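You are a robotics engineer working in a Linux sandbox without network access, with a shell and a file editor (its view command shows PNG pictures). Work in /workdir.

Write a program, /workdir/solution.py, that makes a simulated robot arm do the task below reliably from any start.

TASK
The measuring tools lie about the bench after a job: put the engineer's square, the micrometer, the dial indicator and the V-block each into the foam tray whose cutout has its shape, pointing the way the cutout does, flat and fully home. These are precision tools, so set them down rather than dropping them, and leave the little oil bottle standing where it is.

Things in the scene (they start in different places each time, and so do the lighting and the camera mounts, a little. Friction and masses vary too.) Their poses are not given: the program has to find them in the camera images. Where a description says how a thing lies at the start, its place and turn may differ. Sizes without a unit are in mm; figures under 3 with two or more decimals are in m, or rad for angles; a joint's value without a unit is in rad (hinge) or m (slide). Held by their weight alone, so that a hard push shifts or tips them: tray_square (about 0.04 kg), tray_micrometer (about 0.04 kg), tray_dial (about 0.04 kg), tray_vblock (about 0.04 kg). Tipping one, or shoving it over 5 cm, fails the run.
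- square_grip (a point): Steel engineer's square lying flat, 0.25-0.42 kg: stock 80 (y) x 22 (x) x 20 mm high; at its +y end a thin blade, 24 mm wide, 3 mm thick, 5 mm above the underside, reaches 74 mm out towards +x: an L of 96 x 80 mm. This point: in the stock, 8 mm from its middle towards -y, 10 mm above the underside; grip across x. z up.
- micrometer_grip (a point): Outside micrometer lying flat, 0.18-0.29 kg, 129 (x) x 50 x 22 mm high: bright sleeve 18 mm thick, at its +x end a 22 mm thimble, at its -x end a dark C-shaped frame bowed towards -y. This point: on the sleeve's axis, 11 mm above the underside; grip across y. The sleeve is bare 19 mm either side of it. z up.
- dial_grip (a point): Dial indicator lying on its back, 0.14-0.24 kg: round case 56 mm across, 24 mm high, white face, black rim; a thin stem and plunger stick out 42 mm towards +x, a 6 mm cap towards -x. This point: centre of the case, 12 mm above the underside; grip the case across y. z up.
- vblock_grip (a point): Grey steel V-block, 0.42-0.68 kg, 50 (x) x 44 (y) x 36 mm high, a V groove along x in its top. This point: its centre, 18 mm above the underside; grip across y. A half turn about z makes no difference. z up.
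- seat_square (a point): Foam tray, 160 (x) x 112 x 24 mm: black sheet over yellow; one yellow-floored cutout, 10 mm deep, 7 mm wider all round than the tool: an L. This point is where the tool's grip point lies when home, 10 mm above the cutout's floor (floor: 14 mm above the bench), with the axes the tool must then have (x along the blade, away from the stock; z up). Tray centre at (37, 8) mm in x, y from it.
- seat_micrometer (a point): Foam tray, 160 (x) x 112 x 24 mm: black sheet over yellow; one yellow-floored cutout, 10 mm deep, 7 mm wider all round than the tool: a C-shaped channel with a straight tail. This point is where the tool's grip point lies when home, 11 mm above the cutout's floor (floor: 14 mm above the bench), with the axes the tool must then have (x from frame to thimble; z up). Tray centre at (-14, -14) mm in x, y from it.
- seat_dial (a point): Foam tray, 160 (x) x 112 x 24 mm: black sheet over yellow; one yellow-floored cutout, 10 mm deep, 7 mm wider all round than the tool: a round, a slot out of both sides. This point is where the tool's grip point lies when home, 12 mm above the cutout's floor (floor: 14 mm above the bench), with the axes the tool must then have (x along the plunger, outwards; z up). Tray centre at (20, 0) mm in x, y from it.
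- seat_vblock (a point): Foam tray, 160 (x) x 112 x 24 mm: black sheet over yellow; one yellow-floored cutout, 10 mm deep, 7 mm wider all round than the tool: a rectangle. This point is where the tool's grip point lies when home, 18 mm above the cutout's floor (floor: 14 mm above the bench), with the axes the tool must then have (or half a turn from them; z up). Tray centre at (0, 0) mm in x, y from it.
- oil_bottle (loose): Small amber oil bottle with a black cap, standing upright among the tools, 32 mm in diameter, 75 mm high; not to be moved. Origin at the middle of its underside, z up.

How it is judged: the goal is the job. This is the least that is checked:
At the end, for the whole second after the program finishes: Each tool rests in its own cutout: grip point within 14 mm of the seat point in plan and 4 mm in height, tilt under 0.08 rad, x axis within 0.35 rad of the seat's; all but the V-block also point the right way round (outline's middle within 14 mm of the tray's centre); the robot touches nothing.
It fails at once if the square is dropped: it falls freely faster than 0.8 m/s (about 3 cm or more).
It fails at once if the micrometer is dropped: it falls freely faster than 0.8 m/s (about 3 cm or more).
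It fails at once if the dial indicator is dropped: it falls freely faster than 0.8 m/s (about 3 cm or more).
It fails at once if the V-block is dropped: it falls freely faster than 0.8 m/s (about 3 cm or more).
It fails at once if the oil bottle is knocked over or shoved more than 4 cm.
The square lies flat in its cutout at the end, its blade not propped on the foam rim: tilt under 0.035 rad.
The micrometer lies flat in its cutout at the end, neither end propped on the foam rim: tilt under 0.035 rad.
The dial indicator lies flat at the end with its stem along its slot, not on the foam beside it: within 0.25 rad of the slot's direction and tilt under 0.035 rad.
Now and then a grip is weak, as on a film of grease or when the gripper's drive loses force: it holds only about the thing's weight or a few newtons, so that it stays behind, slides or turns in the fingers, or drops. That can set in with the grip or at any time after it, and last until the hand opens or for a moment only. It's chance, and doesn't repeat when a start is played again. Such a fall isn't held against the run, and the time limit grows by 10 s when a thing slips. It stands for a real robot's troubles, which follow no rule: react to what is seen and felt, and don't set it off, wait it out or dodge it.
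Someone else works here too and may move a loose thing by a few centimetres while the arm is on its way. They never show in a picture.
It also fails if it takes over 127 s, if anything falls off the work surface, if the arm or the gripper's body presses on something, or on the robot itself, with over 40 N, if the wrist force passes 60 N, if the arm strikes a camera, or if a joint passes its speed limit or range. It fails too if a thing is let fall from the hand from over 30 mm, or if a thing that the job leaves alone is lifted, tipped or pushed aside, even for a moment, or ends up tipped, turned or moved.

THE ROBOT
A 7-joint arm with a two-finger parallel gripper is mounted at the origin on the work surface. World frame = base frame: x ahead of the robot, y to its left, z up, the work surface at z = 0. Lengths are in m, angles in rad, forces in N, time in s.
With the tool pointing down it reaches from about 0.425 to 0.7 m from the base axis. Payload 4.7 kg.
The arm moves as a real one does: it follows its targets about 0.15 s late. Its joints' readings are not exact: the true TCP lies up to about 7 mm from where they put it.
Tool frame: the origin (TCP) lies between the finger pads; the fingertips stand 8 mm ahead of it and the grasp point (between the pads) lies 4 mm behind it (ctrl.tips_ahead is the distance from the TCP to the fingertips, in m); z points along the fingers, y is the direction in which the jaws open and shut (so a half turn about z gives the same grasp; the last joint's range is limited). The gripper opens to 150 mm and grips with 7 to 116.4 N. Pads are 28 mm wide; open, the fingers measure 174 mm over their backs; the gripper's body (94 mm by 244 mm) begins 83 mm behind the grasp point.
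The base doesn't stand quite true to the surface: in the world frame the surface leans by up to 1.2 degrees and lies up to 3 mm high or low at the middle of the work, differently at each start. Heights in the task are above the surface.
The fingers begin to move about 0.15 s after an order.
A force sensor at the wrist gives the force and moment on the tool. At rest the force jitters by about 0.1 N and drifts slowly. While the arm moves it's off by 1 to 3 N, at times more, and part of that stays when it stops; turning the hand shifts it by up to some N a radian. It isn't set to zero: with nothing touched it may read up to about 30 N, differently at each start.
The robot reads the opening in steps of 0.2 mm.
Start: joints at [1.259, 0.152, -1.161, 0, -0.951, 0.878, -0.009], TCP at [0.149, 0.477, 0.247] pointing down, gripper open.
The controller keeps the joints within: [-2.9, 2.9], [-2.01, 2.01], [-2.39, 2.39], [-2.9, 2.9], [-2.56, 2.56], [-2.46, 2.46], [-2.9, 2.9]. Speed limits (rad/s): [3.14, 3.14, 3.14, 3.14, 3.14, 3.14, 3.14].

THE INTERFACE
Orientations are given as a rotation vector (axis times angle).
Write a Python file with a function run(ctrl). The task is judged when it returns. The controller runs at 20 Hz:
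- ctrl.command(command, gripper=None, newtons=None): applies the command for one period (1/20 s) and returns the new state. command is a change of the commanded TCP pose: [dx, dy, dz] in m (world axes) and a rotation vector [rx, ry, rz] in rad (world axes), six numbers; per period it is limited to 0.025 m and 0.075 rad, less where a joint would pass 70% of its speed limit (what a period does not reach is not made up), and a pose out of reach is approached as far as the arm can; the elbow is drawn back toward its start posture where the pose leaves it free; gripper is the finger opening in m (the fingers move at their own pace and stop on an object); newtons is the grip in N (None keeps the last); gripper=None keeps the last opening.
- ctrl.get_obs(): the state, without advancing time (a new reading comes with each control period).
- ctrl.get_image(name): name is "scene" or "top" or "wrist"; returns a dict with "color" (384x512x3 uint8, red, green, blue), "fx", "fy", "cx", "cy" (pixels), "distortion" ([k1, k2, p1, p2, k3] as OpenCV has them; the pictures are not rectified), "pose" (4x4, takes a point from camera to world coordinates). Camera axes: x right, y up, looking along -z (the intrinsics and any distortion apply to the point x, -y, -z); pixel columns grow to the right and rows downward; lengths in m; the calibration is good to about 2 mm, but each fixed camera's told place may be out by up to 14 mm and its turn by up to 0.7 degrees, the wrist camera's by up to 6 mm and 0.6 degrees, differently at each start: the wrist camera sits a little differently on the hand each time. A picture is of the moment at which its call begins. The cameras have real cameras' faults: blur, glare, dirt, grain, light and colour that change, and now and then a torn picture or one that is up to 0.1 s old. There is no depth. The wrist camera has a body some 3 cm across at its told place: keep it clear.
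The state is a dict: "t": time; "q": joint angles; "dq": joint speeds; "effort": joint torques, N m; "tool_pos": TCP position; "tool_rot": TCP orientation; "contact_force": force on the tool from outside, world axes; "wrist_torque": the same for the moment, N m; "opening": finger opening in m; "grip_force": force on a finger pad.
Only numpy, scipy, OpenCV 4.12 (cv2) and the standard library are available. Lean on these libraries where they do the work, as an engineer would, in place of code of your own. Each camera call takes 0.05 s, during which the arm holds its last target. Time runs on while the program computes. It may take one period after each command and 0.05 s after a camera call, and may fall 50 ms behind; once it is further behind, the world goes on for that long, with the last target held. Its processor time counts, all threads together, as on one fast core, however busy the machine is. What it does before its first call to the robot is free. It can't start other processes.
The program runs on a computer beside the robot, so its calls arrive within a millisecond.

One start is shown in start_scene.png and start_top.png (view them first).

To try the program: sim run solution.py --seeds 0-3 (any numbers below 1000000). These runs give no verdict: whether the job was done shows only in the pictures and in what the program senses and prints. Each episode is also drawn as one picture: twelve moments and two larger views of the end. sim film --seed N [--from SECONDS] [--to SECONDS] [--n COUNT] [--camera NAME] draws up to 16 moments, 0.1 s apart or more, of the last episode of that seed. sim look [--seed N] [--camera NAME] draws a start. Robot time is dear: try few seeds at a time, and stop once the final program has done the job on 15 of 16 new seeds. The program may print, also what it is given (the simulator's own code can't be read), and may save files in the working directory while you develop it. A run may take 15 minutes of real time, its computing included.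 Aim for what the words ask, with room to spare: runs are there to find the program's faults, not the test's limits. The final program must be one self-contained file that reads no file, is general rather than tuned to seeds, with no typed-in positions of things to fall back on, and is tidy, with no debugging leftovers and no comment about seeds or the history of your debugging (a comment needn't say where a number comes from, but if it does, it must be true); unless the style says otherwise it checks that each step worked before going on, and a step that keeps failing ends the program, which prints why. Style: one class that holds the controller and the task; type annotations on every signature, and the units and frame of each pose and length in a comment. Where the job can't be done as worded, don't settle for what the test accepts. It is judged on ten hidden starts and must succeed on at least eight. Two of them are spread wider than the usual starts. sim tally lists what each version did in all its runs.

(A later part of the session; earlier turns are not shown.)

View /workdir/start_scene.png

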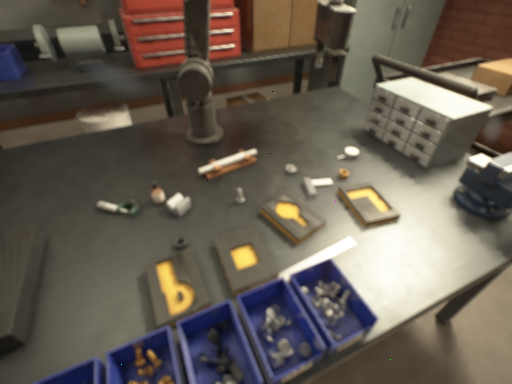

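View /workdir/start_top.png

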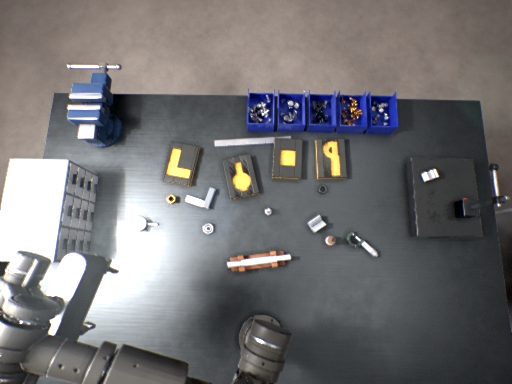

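```bash
cd /workdir; python3 - <<'E'
s=open('solution.py').read()
def rep(a,b):
    global s
    assert s.count(a)==1,(a,s.count(a)); s=s.replace(a,b)
rep('''def shape(*edges: Array, period: float = 2 * np.pi) -> Record:
    """A thing's edge model (m, its own frame); it looks the same after a turn of period (rad)."""
''','''def shape(*edges: Array, enough: float, period: float = 2 * np.pi) -> Record:
    """A thing's edge model (m, its own frame).

    A match score of enough tells it from the clutter. It looks the same after a turn of period (rad).
    """
''')
rep("foot=rows[:, 8] > 0, period=period, middle=np.average(rows[:, :3], 0, rows[:, 7]))","foot=rows[:, 8] > 0, middle=np.average(rows[:, :3], 0, rows[:, 7]), enough=enough, period=period)")
rep("24, weight=0.1), period=period)","24, weight=0.1), enough=0.64, period=period)")
rep("(14, 48)], 8)),","(14, 48)], 8), enough=0.72),")
rep("360, 180), 16, weight=0.3)),","360, 180), 16, weight=0.3), enough=0.65),")
rep("(48, 3)], 12, weight=2)),","(48, 3)], 12, weight=2), enough=0.78),")
rep("foot=True), period=np.pi),","foot=True), enough=0.72, period=np.pi),")
a=s.index("# How each tool is held");b=s.index("FLOOR, FOAM =")
s=s[:a]+'''
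def grip(x: float, y: float, heading: float, width: float, cost: float = 0.0) -> Record:
    """A way to hold a tool: pads width apart about (x, y) (mm), the hand's x axis at heading (rad); the tool's frame."""
    return Record(spot=np.array([x, y, 0]) * MM, heading=heading, width=width * MM, cost=cost)


# height: of the tool. tips: of the fingertips while they hold it; both m above its underside. The fingers
# are too thick for the cutouts, so they must stay level with the foam or above it when the tool is home.
# round: the jaws do not turn the tool square to them. The grips after the first are for tight places.
TOOLS = {
    "square": Record(height=0.020, tips=0.0115, round=False,
                     grips=[grip(0, 5, np.pi / 2, 22), grip(0, -8, np.pi / 2, 22, 4), grip(0, -20, np.pi / 2, 22, 8)]),
    "micrometer": Record(height=0.022, tips=0.0097, round=False,
                         grips=[grip(-2, 0, 0, 18), grip(30, 0, 0, 22, 12)]),
    "dial": Record(height=0.024, tips=0.012, round=True,
                   grips=[grip(0, 0, heading, 56, 3 * abs(heading)) for heading in (0, 0.4, -0.4, 0.8, -0.8)]),
    "vblock": Record(height=0.036, tips=0.013, round=False,
                     grips=[grip(0, 0, 0, 44), grip(0, 0, np.pi / 2, 50, 6)]),
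}
'''+s[b:]
rep('''def project(view''','''def depth_inside(outline: Array, points: Array) -> float:
    """How far (m) the deepest of the points lies inside the outline's convex hull, in plan; negative if outside."""
    hull = cv2.convexHull(outline[:, :2].astype(np.float32))
    return max(cv2.pointPolygonTest(hull, point, True) for point in points[:, :2].tolist())


def project(view''')
rep("SURE, LIKELY = 0.78, 0.62  # match scores","SURE, GOOD, DOUBTFUL = 1.15, 1.0, 0.8  # merits of a sighting")
rep('''score the share of that which lies on an edge.
''','''score the share of that which lies on an edge.
    merit combines the two, and is 1 for a match that is just good enough to trust.
''')
rep("merit=score * min(1.0, 0.2 + seen))","merit=score / model.enough * min(1.0, 0.2 + seen))")
s=s[:s.index("# ---------------------------------------------------------------- the arm and the task")]
s+='''# ---------------------------------------------------------------- the arm and the task

PERIOD = 0.05  # of the controller; s
WRIST_LIMIT = 2.85  # how far the last joint is turned either way; rad
REACH = (0.34, 0.74)  # of the TCP from the base axis at working heights; m
ROOM = np.array([0.70, 0.45])  # |x|, |y| beyond which the hand goes only as far as its work lies; m, bench frame
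TRAVEL = 0.105  # fingertip height at which a held tool clears the oil bottle; m, bench frame
LOOK, OVERLOOK = 0.13, 0.23  # fingertip heights for a close look and a wide one; m, bench frame
# Spots on the bench that the camera sees well, past the hand's bracket and beside it; m from the
# hand along its heading and to the left of that.
AHEAD, ASIDE = (-0.085, -0.012), (-0.05, -0.105)
PLAY = 0.005  # between each open pad and the tool; m
FINGER = (0.028, 0.012)  # a finger's width and thickness; m
GRIP, LIGHT_GRIP = 40.0, 7.0  # N
# Survey stops: radius (m), bearing (rad), fingertip height (m) in the bench frame, and the last joint (rad).
SURVEY = ([(0.57, bearing, 0.28, 0.0) for bearing in (0.8, 0.4, 0.0, -0.4, -0.8)]
          + [(0.44, bearing, 0.27, -0.9) for bearing in (-1.0, -0.65, -0.3, 0.05, 0.4, 0.75)])
SECOND_SURVEY = [(radius + 0.03, -bearing, z - 0.02, -wrist) for radius, bearing, z, wrist in SURVEY[5:] + SURVEY[:5]]


def hand_at(point: Array, z: float, yaw: float) -> Array:
    """The hand pose (bench frame) over point at the height z (m), as near to yaw (rad) as the last joint allows."""
    neutral = np.arctan2(point[1], point[0]) + np.pi
    return np.array([point[0], point[1], z, neutral - np.clip(wrap(neutral - yaw), -WRIST_LIMIT, WRIST_LIMIT)])


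def at_height(pose: Array, z: float) -> Array:
    """The same pose (bench frame) at the height z (m)."""
    return np.array([pose[0], pose[1], z, pose[3]])


def aim(point: Array, yaw: float, z: float, window: tuple[float, float]) -> Array:
    """A hand pose at the height z (m), with its yaw near yaw (rad), that has point in the window; bench frame."""
    options = []
    for heading in yaw + np.arange(-21, 22) * 0.15:
        hand = hand_at(point - turn(heading) @ [*window, 0], z, heading)
        radius, farthest = np.hypot(*hand[:2]), REACH[1] - 0.5 * max(z - LOOK, 0)
        excess = max(REACH[0] - radius, radius - farthest, *(np.abs(hand[:2]) - np.maximum(ROOM, np.abs(point[:2]))), 0)
        options.append((abs(hand[3] - yaw) + 20 * abs(wrap(hand[3] - heading)) + 300 * excess, hand))
    return min(options, key=lambda option: option[0])[1]


class ToolTidier:
    """Holds the controller and does the job."""

    def __init__(self, ctrl: Any) -> None:
        self.ctrl = ctrl
        self.obs = ctrl.get_obs()
        self.terms = np.zeros(len(SPREAD))  # the calibration; see SPREAD
        self.clear = hand_mask(150)
        self.touches: list[Array] = []  # [x, y, z] at which the fingertips met the bench top; m, bench frame
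        self.poses: dict[str, Array] = {}  # of the tools and trays as last known; bench frame
        self.to_do = set(TOOLS)
        self.bedded: set[str] = set()  # the tools that were felt to reach their cutout's floor
        self.opening, self.newtons = 0.0, GRIP  # the gripper's orders; m, N
        self.grasp: Record | None = None  # of the tool in the hand; see plan_grasp
        self.wait(10)
        self.target = self.measured()  # the commanded TCP pose, as measured() gives it

    def say(self, text: str) -> None:
        """Print a line of progress."""
        print(f"{self.ctrl.get_obs()['t']:6.1f} s  {text}")

    # ------------------------------------------------------------ motion

    def measured(self) -> Array:
        """The TCP's pose in the world frame: [radius, bearing, z, yaw, lean about x, lean about y]; m, rad."""
        x, y, z = self.obs["tool_pos"]
        axes = Rotation.from_rotvec(self.obs["tool_rot"]).as_matrix()
        bearing = np.arctan2(y, x)
        expected = bearing + np.pi - self.obs["q"][6]
        yaw = expected + wrap(np.arctan2(axes[1, 0], axes[0, 0]) - expected)
        return np.array([np.hypot(x, y), bearing, z, yaw, axes[1, 2], -axes[0, 2]])

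    def distance_to(self, pose: Array) -> float:
        """How far (m) the TCP is from a pose as measured() gives it; a turn counts as at the end of a tool."""
        return float(np.linalg.norm((self.measured() - pose)[:4] * [1, pose[0], 1, 0.1]))

    def height_error(self, point: Array) -> float:
        """How far (m) above z = 0 the fingertips will meet the bench at point (m, bench frame), by the touches so far."""
        if not self.touches:
            return 0.0
        spots = np.array([touch[:2] for touch in self.touches] + [point[:2]]) - MIDDLE[:2]
        covariance = (5 * MM) ** 2 + 0.008 ** 2 * spots @ spots.T + (0.7 * MM) ** 2 * np.eye(len(spots))
        return covariance[-1, :-1] @ np.linalg.solve(covariance[:-1, :-1], [touch[2] for touch in self.touches])

    def to_world(self, hand: Array) -> Array:
        """A hand pose (bench frame) as a TCP pose square to the bench, as measured() gives it (world frame)."""
        height = hand[2] + self.height_error(hand) + self.ctrl.tips_ahead
        x, y, z, _ = bench_pose(self.terms) @ [hand[0], hand[1], height, 1]
        return np.array([np.hypot(x, y), np.arctan2(y, x), z, hand[3], self.terms[9], self.terms[10]])

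    def hand(self) -> Array:
        """The measured hand pose, bench frame."""
        x, y, z, _ = np.linalg.solve(bench_pose(self.terms), np.r_[self.obs["tool_pos"], 1])
        return np.array([x, y, z - self.ctrl.tips_ahead - self.height_error(np.array([x, y])), self.measured()[3]])

    def step(self, target: Array) -> None:
        """Command a TCP pose (world frame, as measured() gives it) for one period."""
        poses = (self.target, target)
        before, after = (np.array([p[0] * np.cos(p[1]), p[0] * np.sin(p[1]), p[2]]) for p in poses)
        old, new = (Rotation.from_rotvec([p[4], p[5], 0]) * Rotation.from_rotvec([0, 0, p[3]]) for p in poses)
        self.obs = self.ctrl.command(np.r_[after - before, (new * old.inv()).as_rotvec()], self.opening, self.newtons)
        self.target = target

    def wait(self, periods: int) -> None:
        """Hold the commanded pose."""
        for _ in range(periods):
            self.obs = self.ctrl.command(np.zeros(6), self.opening, self.newtons)

    def settle(self) -> bool:
        """Wait until the arm is still at its commanded pose; False if it does not get there."""
        still = 0
        for _ in range(24):
            before = self.measured()
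            self.wait(1)
            still = still + 1 if self.distance_to(before) < 0.5 * MM else 0
            if still >= 2 and self.distance_to(self.target) < 3 * MM:
                return True
        return False

    def lost(self) -> bool:
        """Whether the tool that should be in the hand has left it."""
        return (self.grasp is not None and self.obs["grip_force"] < 1
                and self.obs["opening"] < self.grasp.width - 4 * MM)

    def move(self, hand: Array, speed: float = 0.45, ramp: float = 0.5, settle: bool = True) -> bool:
        """Go to a hand pose (bench frame) at speed (m/s), easing in and out over ramp (s).

        Stops short and returns False if the hand comes down on something or loses its tool.
        """
        for _ in range(4):
            start = self.target
            way = self.to_world(hand) - start
            length = np.linalg.norm([way[0], way[1] * (start[0] + max(way[0], 0)), way[2]])
            seconds = max(length / speed, abs(way[3]) / 1.4, abs(way[3] - way[1]) / 1.8, PERIOD)
            pace = np.convolve(np.ones(int(np.ceil(seconds / PERIOD))), np.hanning(round(ramp / PERIOD) + 1)[1:-1])
            force = self.obs["contact_force"][2]
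            for share in np.cumsum(pace) / pace.sum():
                self.step(start + share * way)
                if way[2] < -0.01 and self.obs["contact_force"][2] - force > 12:
                    self.back_off()
                    return False
                if self.lost():
                    self.wait(8)
                    if self.lost():
                        return False
                    break
            else:
                if not settle or self.settle():
                    return not self.lost()
                # What the controller cuts from a command is not made up, so the sum of the commands can drift.
                self.target = self.measured()
        raise RuntimeError(f"the arm cannot reach the hand pose {np.round(hand, 3)}")

    def back_off(self) -> None:
        """Stop pressing down: command a little more than the present height."""
        self.step(np.r_[self.target[:2], self.measured()[2] + 0.8 * MM, self.target[3:]])
        self.wait(2)

    def creep_up(self) -> bool:
        """Start upwards slowly, for the joints break loose one by one and a quick start swings the hand sideways."""
        hand = self.hand()
        return self.move(at_height(hand, hand[2] + 0.01), 0.02, 0.1, settle=False)

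    def rise(self) -> bool:
        """Go straight up to the travelling height."""
        hand = self.hand()
        if hand[2] > TRAVEL - 0.01:
            return True
        return self.move(at_height(hand, TRAVEL), 0.18 if self.grasp else 0.3, 0.5, settle=False)

    def feel_down(self, lowest: float, speed: float, newtons: float = 4.0) -> bool:
        """Lower the hand at speed (m/s) until something pushes back, but not below lowest (m, bench frame)."""
        forces = [self.obs["contact_force"][2]]
        while self.hand()[2] > lowest and not self.lost():
            self.step(self.target - [0, 0, speed * PERIOD, 0, 0, 0])
            forces.append(self.obs["contact_force"][2])
            if forces[-1] - np.median(forces[-16:]) > newtons or forces[-1] - forces[0] > newtons + 6:
                self.back_off()
                return True
        return False

    def set_jaws(self, opening: float, newtons: float = GRIP) -> None:
        """Order an opening (m) and wait until the fingers stop."""
        self.opening, self.newtons = opening, newtons
        self.wait(4)
        for _ in range(20):
            before = self.obs["opening"]
            self.wait(1)
            if abs(self.obs["opening"] - before) < 0.3 * MM:
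                return

    # ------------------------------------------------------------ looking

    def snap(self) -> Record:
        """A wrist view: the median of three pictures, which rids it of a torn or stale one."""
        images = [self.ctrl.get_image("wrist") for _ in range(3)]
        a, b, c = (image["color"] for image in images)
        color = np.maximum(np.minimum(a, b), np.minimum(np.maximum(a, b), c))
        self.obs = self.ctrl.get_obs()
        view = make_view({**images[1], "color": color}, self.obs["tool_pos"])
        view.pose, view.clear = camera_pose(view, self.terms), self.clear
        return view

    def view_from(self, stop: tuple[float, float, float, float]) -> Record:
        """The view from a survey stop."""
        radius, bearing, z, wrist = stop
        self.move(np.array([radius * np.cos(bearing), radius * np.sin(bearing), z, bearing + np.pi - wrist]), ramp=0.4)
        return self.snap()

    def view_of(self, name: str, pose: Array, yaw: float, z: float, window: tuple[float, float]) -> Record:
        """A view of a thing at pose (bench frame); see aim for the rest."""
        self.move(aim(placed(pose, SHAPES[name].middle), yaw, z, window), *((0.3, 0.6) if self.grasp else ()))
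        return self.snap()

    def survey(self) -> None:
        """Find all the tools and trays, and calibrate the camera and the bench on them."""
        best: dict[str, Record] = {}

        def below(merit: float) -> list[str]:
            return [name for name in SHAPES if name not in best or best[name].merit < merit]

        def study(view: Record) -> None:
            for name, starts in search(view, below(SURE)).items():
                sightings = [fit(view, name, start) for start in starts]
                best[name] = best_of(sightings + [best.get(name, sightings[0])])

        views = [self.view_from(stop) for stop in SURVEY]
        self.clear = hand_mask(bracket_row(views))
        for view in views[1::2] + views[::2]:
            view.clear = self.clear
            study(view)
        for name in below(GOOD):
            if DOUBTFUL < best[name].merit < GOOD:
                views.append(self.view_of(name, best[name].pose, self.target[3], OVERLOOK, AHEAD))
                study(views[-1])
        for stop in SECOND_SURVEY:
            if below(GOOD):
                views.append(self.view_from(stop))
                study(views[-1])
        if below(DOUBTFUL):
            raise RuntimeError(f"cannot find {', '.join(below(DOUBTFUL))}")
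        groups = {}
        for name, first in best.items():
            others = [fit(view, name, first.pose) for view in views if view is not first.view]
            groups[name] = [first] + [s for s in others if s.score > max(0.6, first.score - 0.2) and s.seen > 0.6]
        self.terms = calibrate(groups)
        self.poses = {name: corrected(name, sighting, self.terms) for name, sighting in best.items()}
        # After standing for so long, the arm is where it is commanded to be.
        self.wait(8)
        self.target = self.measured()
        self.say("found " + ", ".join(f"{name} ({best[name].score:.2f})" for name in best))

    def outline(self, name: str) -> Array:
        """A thing's edge samples where it was last known to be; m, bench frame."""
        return placed(self.poses[name], SHAPES[name].point)

    def on_tray(self, name: str) -> bool:
        """Whether some part of a tool lies over a tray."""
        return any(depth_inside(self.outline("tray_" + other), self.outline(name)[::3]) > 2 * MM for other in TOOLS)

    def spot_tool(self, view: Record, name: str) -> Record:
        """The best sighting of a tool in a view, be it where it was or elsewhere, on the bench or on a tray."""
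        best = fit(view, name, self.poses[name], free_height=True)
        for z in (0.0, FLOOR, FOAM):
            if best.merit < SURE:
                sightings = [fit(view, name, start, free_height=True) for start in search(view, [name], z, 3)[name]]
                best = best_of([best] + [s for s in sightings if -0.012 < s.pose[2] < 0.05])
        return best

    def look_at_tool(self, name: str, yaw: float) -> Record | None:
        """A close sighting of a tool, with the hand's yaw near yaw (rad), following it if it has moved."""
        best = None
        for z, window, needed in ((LOOK, AHEAD, GOOD), (OVERLOOK, AHEAD, np.inf), (LOOK, AHEAD, GOOD),
                                  (OVERLOOK, ASIDE, np.inf), (LOOK, AHEAD, DOUBTFUL)):
            sighting = self.spot_tool(self.view_of(name, self.poses[name], yaw, z, window), name)
            self.say(f"{name}: seen at {np.round(sighting.pose, 4)}, match {sighting.score:.2f} over {sighting.seen:.2f}")  #DEV
            best = best_of([sighting, best or sighting])
            if sighting.merit > needed and sighting.seen > 0.65:
                self.poses[name] = sighting.pose
                if not self.on_tray(name):
                    self.poses[name] = fit(sighting.view, name, at_height(sighting.pose, 0.0)).pose
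                return sighting
            if best.merit > DOUBTFUL:
                self.poses[name] = best.pose
        return None

    def find_tool(self, name: str, yaw: float) -> Record:
        """A close sighting of a tool, searching the whole bench if it is not near where it was."""
        self.rise()
        sighting = self.look_at_tool(name, yaw)
        if sighting is None:
            self.say(f"{name}: not where it was, searching the bench")
            sightings = []
            for stop in SURVEY:
                sightings.append(self.spot_tool(self.view_from(stop), name))
                if sightings[-1].merit > SURE:
                    break
            self.poses[name] = best_of(sightings).pose
            sighting = self.look_at_tool(name, self.plan_grasp(name).hand[3])
        if sighting is None:
            raise RuntimeError(f"cannot find the {name} lying flat")
        return sighting

    def spot_tray(self, view: Record, name: str) -> bool:
        """Update the pose of a tool's tray from a view; False if it does not show there."""
        key = "tray_" + name
        best = fit(view, key, self.poses[key])
        if best.merit < GOOD:
            sightings = [fit(view, key, start) for start in search(view, [key])[key]]
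            best = best_of([best] + [s for s in sightings if np.linalg.norm((s.pose - self.poses[key])[:2]) < 0.08])
        self.say(f"{key}: off by {np.round((best.pose - self.poses[key]) * 1e3, 1)}, match {best.score:.2f} over {best.seen:.2f}")  #DEV
        if best.merit < DOUBTFUL:
            return False
        self.poses[key] = best.pose
        return True

    def is_home(self, name: str, sighting: Record) -> bool:
        """Whether a sighting shows the tool wholly inside its cutout, where only the floor can bear it."""
        model = SHAPES[name]
        if np.linalg.norm((sighting.pose - self.poses["tray_" + name])[:2]) > 0.03:
            return False
        self.spot_tray(sighting.view, name)
        seat, pose = self.poses["tray_" + name], sighting.pose.copy()
        pose[3] = seat[3] + wrap(pose[3] - seat[3], model.period)
        shifts = (placed(pose, model.point) - placed(seat, model.point))[:, :2]
        off = np.linalg.norm(shifts, axis=1).max()
        home = off < (8.5 if name in self.bedded else 5.5) * MM
        self.say(f"{name}: {'home' if home else 'not home'}, up to {off / MM:.1f} mm off its seat")
        return home

    def learn_jaw_offset(self, name: str, yaw: float) -> None:
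        """Correct the camera's place across the jaws by how far a tool, set down at the hand yaw (rad), is off its seat."""
        off = (self.poses[name] - self.poses["tray_" + name])[:3] @ turn(yaw)
        self.say(f"hand-frame miss {np.round(off[:2] * 1e3, 1)}")  #DEV
        self.terms[0] -= 0.5 * off[1]

    # ------------------------------------------------------------ handling

    def plan_grasp(self, name: str, blocked: Sequence[Record] = ()) -> Record:
        """The best grasp of a tool: one that suits the last joint at both ends and has room for the fingers.

        It is a grip (see there), with the hand pose (bench frame) to take it at, the opening (m) to come
        down with, and the fingertips' height tips (m above the tool's underside).
        """
        tool, pose, seat = TOOLS[name], self.poses[name], self.poses["tray_" + name]
        others = [self.outline(other) for other in (TOOLS if self.on_tray(name) else SHAPES) if other != name]
        options = []
        for way in tool.grips:
            for heading in (way.heading, way.heading + np.pi):
                hand = hand_at(placed(pose, way.spot), TRAVEL, pose[3] + heading)
                # Where the last joint falls short, the jaws come down askew and turn the tool as they close.
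                skew = wrap(hand[3] - pose[3] - heading)
                opening = way.width + 2 * PLAY + (0 if tool.round else 1.2 * FINGER[0] * abs(skew))
                grasp = Record(name=name, way=way, hand=hand, spot=way.spot, width=way.width, opening=opening,
                               heading=heading + skew * tool.round, tips=tool.tips)
                end = self.plan_place(grasp, hand[3])
                misfit = abs(wrap(end[3] - seat[3] - grasp.heading, SHAPES[name].period))
                backs = placed(hand, [[x * FINGER[0], y * (opening / 2 + FINGER[1]), 0]
                                      for x in (-0.5, 0, 0.5) for y in (-1, 1)])
                overlap = max(0.0, *(depth_inside(outline, backs) + MM for outline in others))
                cost = (way.cost + abs(hand[3] - self.target[3]) + abs(end[3] - hand[3]) + 30 * abs(skew)
                        + 1000 * misfit + 3000 * overlap + 7 * sum(way is other.way for other in blocked))
                options.append((cost, grasp))
        return min(options, key=lambda option: option[0])[1]

    def plan_place(self, grasp: Record, yaw: float) -> Array:
        """The hand pose (bench frame) over the seat of a tool in this grasp, for a hand that comes from yaw (rad)."""
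        options = []
        for flip in np.arange(0, 2 * np.pi - 1e-6, SHAPES[grasp.name].period):
            seat = self.poses["tray_" + grasp.name] + [0, 0, 0, flip]
            hand = hand_at(placed(seat, grasp.spot), TRAVEL, seat[3] + grasp.heading)
            options.append((abs(hand[3] - yaw) + 1000 * abs(wrap(hand[3] - seat[3] - grasp.heading)), hand))
        return min(options, key=lambda option: option[0])[1]

    def held_pose(self, grasp: Record) -> Array:
        """The pose (bench frame) of the tool in the hand, if it has not slipped."""
        hand = self.hand()
        yaw = hand[3] - grasp.heading
        return np.r_[hand[:3] - turn(yaw) @ grasp.spot - [0, 0, grasp.tips], yaw]

    def straddle(self, grasp: Record) -> bool:
        """Bring the open fingers down beside a tool, feel for what it lies on, and go to the gripping height."""
        name, tool, hand = grasp.name, TOOLS[grasp.name], grasp.hand
        raised = self.on_tray(name)
        seen_at = self.poses[name][2]  # the underside's height; on a tray it is only good to several mm
        margin = 4 * MM if self.touches else 9 * MM
        top = tool.height + margin + (max(seen_at + 6 * MM, FOAM) if raised else 0)
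        self.opening = grasp.opening
        self.move(at_height(hand, TRAVEL - 0.01), ramp=0.4, settle=False)
        if not (self.move(at_height(hand, top), 0.2, 0.5) and self.feel_down(-0.015, 0.02)):
            self.say(f"{name}: could not get the fingers down beside it")
            return False
        self.say(f"{name}: touch at {self.hand()[2] * 1e3:.1f}, raised {raised}, grip {grasp.spot} {grasp.heading:.2f}, off {np.round((self.hand() - hand)[[0, 1, 3]] * 1e3, 1)}")  #DEV
        if self.hand()[2] < margin:
            self.touches.append(np.r_[hand[:2], self.hand()[2] + self.height_error(hand)])
        ground = self.hand()[2]
        if raised:
            # Err on the low side, so as not to close above it.
            underside = np.clip(seen_at - 4 * MM, max(min(ground, FOAM) - (FOAM - FLOOR), 0), FOAM - 2 * MM)
        else:
            underside = min(ground, margin)
        if ground > underside + tool.height - 6 * MM:
            self.say(f"{name}: the fingers came down on something {ground / MM:.0f} mm high")
            return False
        self.move(at_height(hand, max(underside + tool.tips, ground + MM)), 0.03, 0.15)
        self.wait(2)
        grasp.tips = self.hand()[2] - underside
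        return True

    def take_hold(self, grasp: Record) -> bool:
        """Close the jaws and lift the tool a little; if the grip is wrong or weak, leave it where it lay."""
        start = self.hand()
        self.set_jaws(0.0)
        self.say(f"{grasp.name}: tips {grasp.tips * 1e3:.1f}, opening {self.obs['opening'] * 1e3:.1f}, grip {self.obs['grip_force']:.0f}")  #DEV
        if abs(self.obs["opening"] - grasp.width) > 3 * MM:
            self.say(f"{grasp.name}: the jaws stopped at {self.obs['opening'] / MM:.0f} mm, so the grip is wrong")
        else:
            self.grasp = grasp
            self.bedded.discard(grasp.name)
            if self.creep_up() and self.obs["grip_force"] > 0.6 * GRIP:
                return True
            self.say(f"{grasp.name}: the grip is weak")
            self.feel_down(start[2], 0.02)
            self.grasp = None
        self.set_jaws(grasp.opening)
        return False

    def carry(self, grasp: Record) -> bool:
        """Take the held tool over its seat, looking at the tray on the way; False if it leaves the hand."""
        key = "tray_" + grasp.name
        if not self.rise():
            return False
        for z in (TRAVEL, 0.18):
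            view = self.view_of(key, self.poses[key], self.plan_place(grasp, self.target[3])[3], z, ASIDE)
            if self.lost():
                return False
            held = project(view, placed(self.held_pose(grasp), SHAPES[grasp.name].point))
            hull = cv2.convexHull(np.rint(held).astype(np.int32))
            view.clear = cv2.polylines(cv2.fillConvexPoly(view.clear.copy(), hull, 0), [hull], True, 0, 24)
            if self.spot_tray(view, grasp.name):
                return self.move(self.plan_place(grasp, self.target[3]), 0.25, 0.5, settle=False)
        self.say(f"{key}: does not show clearly, going by where it was last seen")
        return self.move(self.plan_place(grasp, self.target[3]), 0.25, 0.5, settle=False)

    def set_down(self, grasp: Record) -> bool:
        """Lower the held tool until the tray bears it, and let go; False if it leaves the hand before."""
        hand = self.plan_place(grasp, self.target[3])
        seated = max(FLOOR + grasp.tips, FOAM)  # the fingertips' height with the tool home; m, bench frame
        shifted = abs(self.obs["opening"] - grasp.width) > 3 * MM or self.obs["grip_force"] < 0.6 * GRIP
        if self.move(at_height(hand, seated + FOAM - FLOOR + 5 * MM), 0.04 if shifted else 0.15):
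            if not self.feel_down(seated - 0.012, 0.014, 5.0) and not self.lost():
                raise RuntimeError(f"felt no tray under the {grasp.name}")
        self.say(f"{grasp.name}: contact {(self.hand()[2] - seated) * 1e3:.1f}, off {np.round((self.hand() - hand)[[0, 1, 3]] * 1e3, 1)}, opening {self.obs['opening'] * 1e3:.1f}")  #DEV
        if self.lost():
            return False
        if self.hand()[2] < seated + 4 * MM:
            self.bedded.add(grasp.name)
        else:
            self.say(f"{grasp.name}: touched down early, easing the grip to let it settle")
            self.set_jaws(0.0, LIGHT_GRIP)
            self.feel_down(seated, 0.014, 8.0)
        self.poses[grasp.name] = at_height(self.held_pose(grasp), FLOOR)
        self.grasp = None
        self.set_jaws(max(self.obs["opening"], grasp.width) + 2 * PLAY)
        self.creep_up()
        return True

    def note_fall(self, grasp: Record) -> None:
        """Expect the tool under the hand, and have the tools checked again that it may have struck."""
        self.say(f"{grasp.name}: slipped from the fingers")
        self.poses[grasp.name] = at_height(self.held_pose(grasp), 0.0)
        self.grasp = None
        for other in TOOLS:
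            if np.linalg.norm((self.poses[other] - self.poses[grasp.name])[:2]) < 0.13:
                self.to_do.add(other)
                self.bedded.discard(other)

    def put_away(self, name: str) -> None:
        """Move a tool to its tray, and again if need be, until it is seen to be home."""
        blocked: list[Record] = []
        yaw, placed_at = self.plan_grasp(name).hand[3], None
        for _ in range(7):
            if self.is_home(name, self.find_tool(name, yaw)):
                if placed_at is not None and name in self.bedded:
                    self.learn_jaw_offset(name, placed_at)
                return
            grasp = self.plan_grasp(name, blocked)
            if not self.straddle(grasp):
                blocked.append(grasp)
            elif self.take_hold(grasp):
                blocked.clear()
                if self.carry(grasp) and self.set_down(grasp):
                    placed_at = self.target[3]
                else:
                    self.note_fall(grasp)
            yaw = self.target[3]
        raise RuntimeError(f"the {name} is still not home after several tries")

    def do_job(self) -> None:
        """Put all the tools away, the nearest first; the last look leaves the hand clear of everything."""
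        try:
            self.survey()
            while self.to_do:
                name = min(self.to_do, key=lambda tool: np.linalg.norm((self.poses[tool] - self.hand())[:2]))
                self.put_away(name)
                self.to_do.remove(name)
            self.say("all four tools are home")
        except RuntimeError as reason:
            self.say(f"stopping: {reason}")


def run(ctrl: Any) -> None:
    """Do the job with the robot behind ctrl."""
    ToolTidier(ctrl).do_job()
'''
open('work.py','w').write(s)
E
cat > go.sh <<'E'
cat work.py tail.py $2 > devrun.py; sim run devrun.py --seeds $1
E
cat > exc.py <<'E'
import pickle,sys,numpy as np
for k in sys.argv[1:]:
  rec,log,terms,poses=pickle.load(open(f'data/r_{k}.pkl','rb'))
  P=np.array([o['tool_pos'] for o,a in log]);t=np.array([o['t'] for o,a in log]);g=np.array([o['grip_force'] for o,a in log])
  low=P[:,2]<.055;idx=np.flatnonzero(np.diff(low.astype(int)))
  out=[]
  for a,b in zip(idx[::2],idx[1::2]):
    m=a+P[a:b,2].argmin();d=np.linalg.norm(P[:,:2]-P[m,:2],axis=1)*1e3
    out.append('%.0fs dn%.1f up%.1f'%(t[m],d[a:m].max(),d[m:b].max()))
  print(k,' | '.join(out)); 
  cl=np.array([a[1]==0 and o['opening']>.01 for o,a in log]);w=cl&(g>0.5)&(g<30);print('   weak',np.round(t[w],1)[:30])
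E
python3 exc.py 610138 619379 000478 804895; bash go.sh 6-9
```

```text
610138 40s dn3.4 up4.6 | 49s dn1.5 up2.1 | 55s dn3.1 up5.7 | 65s dn3.3 up2.6 | 72s dn1.0 up5.9 | 81s dn0.6 up3.0 | 89s dn1.5 up6.5 | 96s dn2.8 up3.5
   weak []
619379 23s dn0.6 up5.3 | 31s dn2.3 up3.1 | 38s dn2.6 up6.6 | 47s dn0.9 up5.2 | 54s dn1.4 up4.9 | 62s dn2.8 up5.7 | 70s dn3.7 up4.1 | 78s dn2.7 up3.2
   weak []
000478 23s dn2.8 up4.3 | 31s dn1.4 up3.2 | 38s dn1.4 up7.2 | 47s dn1.8 up2.1 | 54s dn0.7 up7.6 | 62s dn0.7 up3.7 | 69s dn5.7 up5.5 | 78s dn1.6 up1.5
   weak []
804895 22s dn0.8 up8.2 | 33s dn2.6 up10.6 | 40s dn0.8 up7.1 | 48s dn2.0 up3.5 | 55s dn1.3 up5.1 | 63s dn0.8 up5.2 | 70s dn1.2 up4.4 | 81s dn0.8 up4.5
   weak []
seed 6: ran (84.57 s, 0.87 s of it while the program computed)
  peaks (forces smoothed over 0.04 s; joint_speed as a share of its limit): {'wrist_N': 19.2, 'joint_speed': 0.57}
  printed:
    key 708915
      17.9 s  found square (0.90), micrometer (0.81), dial (0.95), vblock (0.97), tray_square (0.83), tray_micrometer (0.87), tray_dial (0.85), tray_vblock (0.88)
      19.1 s  vblock: seen at [ 0.3175  0.3865 -0.      1.9519], match 0.96 over 1.00
      23.3 s  vblock: touch at -3.6, raised False, grip [0. 0. 0.] 3.14, off [ 0.7 -0.2  0.2]
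      24.6 s  vblock: tips 12.3, opening 43.9, grip 40
      29.7 s  tray_vblock: off by [ 0.5  0.5 -0.   4.3], match 0.79 over 0.98
      33.3 s  vblock: contact -2.6, off [ 0.6 -0.4 -4. ], opening 43.9
      36.0 s  vblock: seen at [ 0.6505 -0.1607  0.0152 -0.0877], match 0.97 over 1.00
      36.0 s  tray_vblock: off by [-0.1 -0.1  0.   1.6], match 0.86 over 0.92
      36.0 s  vblock: home, up to 1.5 mm off its seat
      36.0 s  hand-frame miss [-0.6  1.3]
      37.6 s  square: seen at [ 0.5947 -0.0245 -0.0001  1.1004], match 0.95 over 1.00
      40.7 s  square: touch at -2.3, raised False, grip [0.    0.005 0.   ] 1.57, off [ 0.6 -0.1 -0. ]
      42.0 s  square: tips 10.8, opening 21.7, grip 40
      45.6 s  tray_square: off by [-0.7  0.6 -0.   2.2], match 0.76 over 0.99
      49.0 s  square: contact 0.4, off [ 0.4 -0.1 -0.7], opening 21.7
      51.6 s  square: seen at [ 0.5026  0.149   0.0154 -0.0295], match 0.95 over 1.00
      51.6 s  tray_square: off by [-0.4  0.4 -0.  -1.5], match 0.83 over 1.00
      51.6 s  square: home, up to 1.2 mm off its seat
      51.6 s  hand-frame miss [-0.9 -0.7]
      52.8 s  micrometer: seen at [0.3975 0.1814 0.0036 1.2262], match 0.84 over 0.98
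      55.9 s  micrometer: touch at 0.5, raised False, grip [-0.002  0.     0.   ] 0.00, off [ 0.5 -0.   3.2]
      57.2 s  micrometer: tips 9.2, opening 16.9, grip 40
      60.9 s  tray_micrometer: off by [-1.9  0.2 -0.   1. ], match 0.58 over 0.98
      64.3 s  micrometer: contact -0.8, off [ 0.4 -0.1 -4.9], opening 16.9
      67.1 s  micrometer: seen at [0.4858 0.3445 0.0177 3.146 ], match 0.80 over 0.97
      67.1 s  tray_micrometer: off by [ 1.8 -4.   0.  16.6], match 0.88 over 0.77
      67.1 s  micrometer: home, up to 0.9 mm off its seat
      67.1 s  hand-frame miss [-0.1 -0.4]
      69.8 s  dial: seen at [ 0.3848 -0.3383 -0.0001 -0.1734], match 0.95 over 1.00
      73.1 s  dial: touch at 0.1, raised False, grip [0. 0. 0.] 3.14, off [ 0.5 -0.2  0.1]
      74.3 s  dial: tips 11.3, opening 55.1, grip 40
      77.3 s  tray_dial: off by [  0.1  -0.3  -0.  -13.2], match 0.55 over 0.97
      80.7 s  dial: contact -0.4, off [ 0.3 -0.1 -0. ], opening 55.1
      83.2 s  dial: seen at [ 0.5577 -0.3879  0.0124  0.1787], match 0.94 over 1.00
      83.2 s  tray_dial: off by [ 0.2  0.1 -0.   8.7], match 0.68 over 0.94
      83.2 s  dial: home, up to 1.1 mm off its seat
      83.2 s  hand-frame miss [-0.1  0.9]
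      83.2 s  all four tools are home
    terms [-1.8  1.1  0.1  4.8  1.7  2.2 -1.5 -4.3  2.2  3.8 12.6] touch [[317.5, 386.5, -3.6], [590.2, -22.2, -4.5], [396.7, 179.5, -3.4], [384.9, -338.3, -3.6]]
seed 7: ran (88.56 s, 0.61 s of it while the program computed)
  peaks (forces smoothed over 0.04 s; joint_speed as a share of its limit): {'wrist_N': 17.61, 'joint_speed': 0.57}
  printed:
    key 322179
      19.5 s  found square (0.96), micrometer (0.91), dial (0.97), vblock (0.96), tray_square (0.92), tray_micrometer (0.89), tray_dial (0.88), tray_vblock (0.86)
      20.9 s  vblock: seen at [ 0.3616  0.2867 -0.0015  1.8331], match 0.97 over 1.00
      25.0 s  vblock: touch at -2.0, raised False, grip [0. 0. 0.] 3.14, off [ 0.8 -0.5 -0.6]
      26.3 s  vblock: tips 12.3, opening 43.9, grip 40
      31.0 s  tray_vblock: off by [ 0.4  0.3 -0.  -2.8], match 0.85 over 0.98
      34.3 s  vblock: contact 0.1, off [ 0.4 -0.1  0.2], opening 43.9
      37.0 s  vblock: seen at [ 0.6385 -0.0952  0.0138 -0.1152], match 0.98 over 1.00
      37.0 s  tray_vblock: off by [-0.2 -0.   0.   0.7], match 0.91 over 0.92
      37.0 s  vblock: home, up to 1.0 mm off its seat
      37.0 s  hand-frame miss [-0.6  0.6]
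      38.7 s  square: seen at [ 0.4405 -0.0345 -0.0005 -2.913 ], match 0.97 over 1.00
      41.7 s  square: touch at -0.5, raised False, grip [0.    0.005 0.   ] 4.71, off [ 0.6 -0.2 -0.1]
      43.0 s  square: tips 10.8, opening 21.7, grip 40
      46.5 s  tray_square: off by [ 0.6  0.9 -0.  -2. ], match 0.87 over 0.94
      50.4 s  square: contact 0.9, off [ 0.4 -0.   0.2], opening 21.7
      53.2 s  square: seen at [0.6787 0.1432 0.0173 0.253 ], match 0.94 over 0.99
      53.2 s  tray_square: off by [-0.3  0.4 -0.   1. ], match 0.90 over 0.93
      53.2 s  square: home, up to 1.8 mm off its seat
      53.2 s  hand-frame miss [0.7 1.4]
      54.9 s  dial: seen at [ 0.5605  0.1519 -0.0006  2.6028], match 0.95 over 1.00
      58.0 s  dial: touch at 0.5, raised False, grip [0. 0. 0.] 3.14, off [ 0.7 -0.1 -0.3]
      59.3 s  dial: tips 11.3, opening 55.1, grip 40
      63.6 s  tray_dial: off by [-0.8  1.  -0.   0.3], match 0.84 over 0.99
      66.9 s  dial: contact 0.2, off [ 0.2  0.2 -0.1], opening 55.1
      69.5 s  dial: seen at [0.5111 0.3073 0.0127 0.214 ], match 0.95 over 1.00
      69.5 s  tray_dial: off by [-0.1 -0.  -0.  -7.7], match 0.81 over 0.85
      69.5 s  dial: home, up to 1.4 mm off its seat
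      69.5 s  hand-frame miss [-0.8 -0.6]
      72.2 s  micrometer: seen at [ 0.4947 -0.2495  0.0026 -0.5459], match 0.88 over 0.96
      75.4 s  micrometer: touch at -0.6, raised False, grip [-0.002  0.     0.   ] 3.14, off [ 0.5 -0.2  0.3]
      76.6 s  micrometer: tips 8.9, opening 16.9, grip 40
      81.0 s  tray_micrometer: off by [-0.3  1.2 -0.   7. ], match 0.68 over 0.99
      84.4 s  micrometer: contact -0.8, off [0.5 0.  7.9], opening 16.9
      87.2 s  micrometer: seen at [ 0.4167 -0.3654  0.0183 -3.3468], match 0.84 over 0.95
      87.2 s  tray_micrometer: off by [ 2.5  1.4 -0.   1.7], match 0.89 over 0.81
      87.2 s  micrometer: home, up to 1.6 mm off its seat
      87.2 s  hand-frame miss [-0.9 -0.3]
      87.2 s  all four tools are home
    terms [ 1.3  0.1 -0.   5.2 -1.2  4.2  1.4 -2.8 -0.1 14.1 -1.1] touch [[361.6, 286.7, -2.0], [441.6, -39.4, -2.0], [560.4, 151.9, -1.4], [493.1, -248.5, -2.6]]
seed 8: ran (87.18 s, 0.62 s of it while the program computed)
  peaks (forces smoothed over 0.04 s; joint_speed as a share of its limit): {'wrist_N': 25.95, 'joint_speed': 0.57}; upsets: ['square was moved 16 mm at 28.3 s']
  printed:
    key 968585
      16.5 s  found square (0.96), micrometer (0.88), dial (0.96), vblock (0.92), tray_square (0.87), tray_micrometer (0.83), tray_dial (0.87), tray_vblock (0.75)
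      19.8 s  micrometer: seen at [ 0.2869  0.3627 -0.0002  1.6562], match 0.89 over 1.00
      23.4 s  micrometer: touch at -4.8, raised False, grip [-0.002  0.     0.   ] 0.00, off [ 0.9  0.3 -3.6]
      24.7 s  micrometer: tips 9.4, opening 16.9, grip 40
      30.1 s  tray_micrometer: off by [ 0.9  0.3 -0.   1. ], match 0.77 over 0.98
      33.5 s  micrometer: contact 0.7, off [0.3 0.  0.3], opening 16.9
      36.3 s  micrometer: seen at [ 0.6498 -0.1295  0.0196  3.0374], match 0.86 over 0.97
      36.3 s  tray_micrometer: off by [-0.3  1.5 -0.   0.3], match 0.90 over 0.79
      36.3 s  micrometer: home, up to 0.4 mm off its seat
      36.3 s  hand-frame miss [0.1 0.4]
      38.3 s  square: seen at [ 0.4791 -0.0909 -0.0002  0.0627], match 0.97 over 1.00
      41.4 s  square: touch at 0.6, raised False, grip [0.    0.005 0.   ] 1.57, off [0.9 0.1 1.3]
      42.7 s  square: tips 11.0, opening 21.7, grip 40
      45.8 s  tray_square: off by [ 1.4  2.2 -0.  -8.7], match 0.73 over 0.99
      49.1 s  square: contact 0.8, off [0.4 0.1 0.1], opening 21.7
      51.7 s  square: seen at [0.5347 0.0881 0.0143 0.0774], match 0.97 over 1.00
      51.7 s  tray_square: off by [ 0.1  0.2 -0.  -3.3], match 0.87 over 1.00
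      51.7 s  square: home, up to 0.9 mm off its seat
      51.7 s  hand-frame miss [-0.2  0.6]
      53.2 s  dial: seen at [ 0.5286  0.2358 -0.0019 -0.6446], match 0.96 over 1.00
      56.5 s  dial: touch at 0.7, raised False, grip [0. 0. 0.] 3.14, off [0.6 0.2 1.6]
      57.8 s  dial: tips 11.5, opening 55.1, grip 40
      62.7 s  tray_dial: off by [ 0.6  0.2 -0.  -1.4], match 0.84 over 0.98
      66.3 s  dial: contact -0.7, off [0.4 0.1 0.2], opening 55.1
      68.9 s  dial: seen at [ 0.4783 -0.4286  0.0125 -0.0466], match 0.95 over 1.00
      68.9 s  tray_dial: off by [ 0.2 -0.5 -0.   4.9], match 0.89 over 0.94
      68.9 s  dial: home, up to 0.5 mm off its seat
      68.9 s  hand-frame miss [ 0.1 -0.4]
      70.0 s  vblock: seen at [ 0.4647 -0.2947 -0.0014  0.2871], match 0.98 over 1.00
      73.9 s  vblock: touch at -0.6, raised False, grip [0. 0. 0.] 3.14, off [ 0.9 -0.1 -0.2]
      75.2 s  vblock: tips 12.5, opening 43.9, grip 40
      79.6 s  tray_vblock: off by [-0.4  2.6 -0.  -0.4], match 0.79 over 0.98
      83.0 s  vblock: contact 0.1, off [ 0.4  0.2 -0. ], opening 43.9
      85.8 s  vblock: seen at [ 0.5841  0.3761  0.0145 -0.1341], match 0.98 over 1.00
      85.8 s  tray_vblock: off by [ 0.1  0.4 -0.   1.1], match 0.90 over 0.92
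      85.8 s  vblock: home, up to 1.2 mm off its seat
      85.8 s  hand-frame miss [-0.   1.2]
      85.8 s  all four tools are home
    terms [ 1.9  0.9 -0.   5.2 -3.3 -6.9  0.5  0.3 -1.9 -0.1 16.7] touch [[287.0, 360.7, -4.8], [478.8, -85.9, -2.4], [528.7, 235.7, -2.9], [464.7, -294.6, -2.5]]
seed 9: ran (96.57 s, 1.72 s of it while the program computed)
  peaks (forces smoothed over 0.04 s; joint_speed as a share of its limit): {'wrist_N': 20.98, 'joint_speed': 0.58}; upsets: ['square was moved 22 mm at 39.3 s']
  printed:
    key 351968
      18.8 s  found square (0.83), micrometer (0.88), dial (0.95), vblock (0.96), tray_square (0.87), tray_micrometer (0.90), tray_dial (0.86), tray_vblock (0.75)
      21.9 s  dial: seen at [ 0.3485  0.2728 -0.0038 -1.423 ], match 0.95 over 1.00
      25.6 s  dial: touch at -5.3, raised False, grip [0. 0. 0.] 3.14, off [ 0.9 -0.1  2.3]
      26.8 s  dial: tips 11.5, opening 55.1, grip 40
      32.8 s  tray_dial: off by [ 1.2 -0.3 -0.   3.6], match 0.76 over 0.99
      36.1 s  dial: contact 1.4, off [ 0.5 -0.2 -0.1], opening 55.1
      38.9 s  dial: seen at [ 0.6243 -0.3513  0.0136  0.03  ], match 0.95 over 1.00
      38.9 s  tray_dial: off by [-0.6 -0.6  0.   1.6], match 0.83 over 0.94
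      38.9 s  dial: home, up to 1.6 mm off its seat
      38.9 s  hand-frame miss [0.5 1.4]
      40.4 s  square: seen at [ 0.4257 -0.3368  0.0005  2.3254], match 0.96 over 1.00
      43.5 s  square: touch at 1.4, raised False, grip [0.    0.005 0.   ] 1.57, off [ 0.7 -0.4  0. ]
      44.8 s  square: tips 11.1, opening 21.7, grip 40
      50.5 s  tray_square: off by [ -2.3   1.5  -0.  -22.1], match 0.69 over 0.99
      53.8 s  square: contact -0.4, off [ 0.2  0.1 -0.3], opening 21.7
      56.8 s  square: seen at [0.4174 0.3744 0.0106 0.1173], match 0.93 over 1.00
      56.8 s  tray_square: off by [ 0.5 -0.1 -0.   0.6], match 0.75 over 0.96
      56.8 s  square: home, up to 2.0 mm off its seat
      56.8 s  hand-frame miss [-0.9  1.8]
      58.9 s  micrometer: seen at [ 0.4924  0.0813  0.0018 -2.738 ], match 0.87 over 0.98
      62.0 s  micrometer: touch at 0.1, raised False, grip [-0.002  0.     0.   ] 0.00, off [ 0.8 -0.1 -8.5]
      63.3 s  micrometer: tips 9.3, opening 16.9, grip 40
      64.8 s  micrometer: slipped from the fingers
      66.4 s  micrometer: seen at [0.4978 0.0824 0.0035 3.7003], match 0.89 over 0.96
      69.5 s  micrometer: touch at 0.1, raised False, grip [-0.002  0.     0.   ] 0.00, off [ 0.8 -0.2 -5.3]
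      70.8 s  micrometer: tips 9.3, opening 16.9, grip 40
      73.5 s  tray_micrometer: off by [-0.8  1.  -0.  -4.2], match 0.59 over 0.98
      76.8 s  micrometer: contact -0.5, off [ 0.5 -0.1 -9.1], opening 16.9
      79.5 s  micrometer: seen at [0.536  0.2063 0.0174 3.3853], match 0.86 over 0.96
      79.5 s  tray_micrometer: off by [ 1.  -3.4 -0.  13.9], match 0.73 over 0.76
      79.5 s  micrometer: home, up to 2.3 mm off its seat
      79.5 s  hand-frame miss [-1.8 -0.2]
      81.1 s  vblock: seen at [ 0.4733 -0.054  -0.0013 -0.0194], match 0.97 over 1.00
      84.9 s  vblock: touch at 0.3, raised False, grip [0. 0. 0.] 3.14, off [ 1.2 -0.  -7.9]
      86.2 s  vblock: tips 12.6, opening 43.9, grip 40
      89.1 s  tray_vblock: off by [ 1.5  0.9 -0.   9.3], match 0.80 over 0.98
      92.5 s  vblock: contact -0.1, off [ 0.3 -0.4  0.1], opening 43.9
      95.2 s  vblock: seen at [ 0.6517 -0.086   0.0144  0.0584], match 0.98 over 1.00
      95.2 s  tray_vblock: off by [-0.5 -0.2  0.  -8.4], match 0.85 over 0.92
      95.2 s  vblock: home, up to 1.2 mm off its seat
      95.2 s  hand-frame miss [-0.7  0.6]
      95.2 s  all four tools are home
    terms [-2.5  1.4 -0.  -2.5 -2.3  0.9 -0.   0.1 -1.6 -1.4 18.5] touch [[348.6, 272.6, -5.3], [422.1, -340.3, -2.0], [494.2, 82.0, -3.9], [499.5, 83.4, -3.8], [473.3, -54.0, -2.9]]
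seed 6 drawn, picture: /workdir/pics/film_21_6.png
seed 7 drawn, picture: /workdir/pics/film_21_7.png
seed 8 drawn, picture: /workdir/pics/film_21_8.png
seed 9 drawn, picture: /workdir/pics/film_21_9.png
4 run
```

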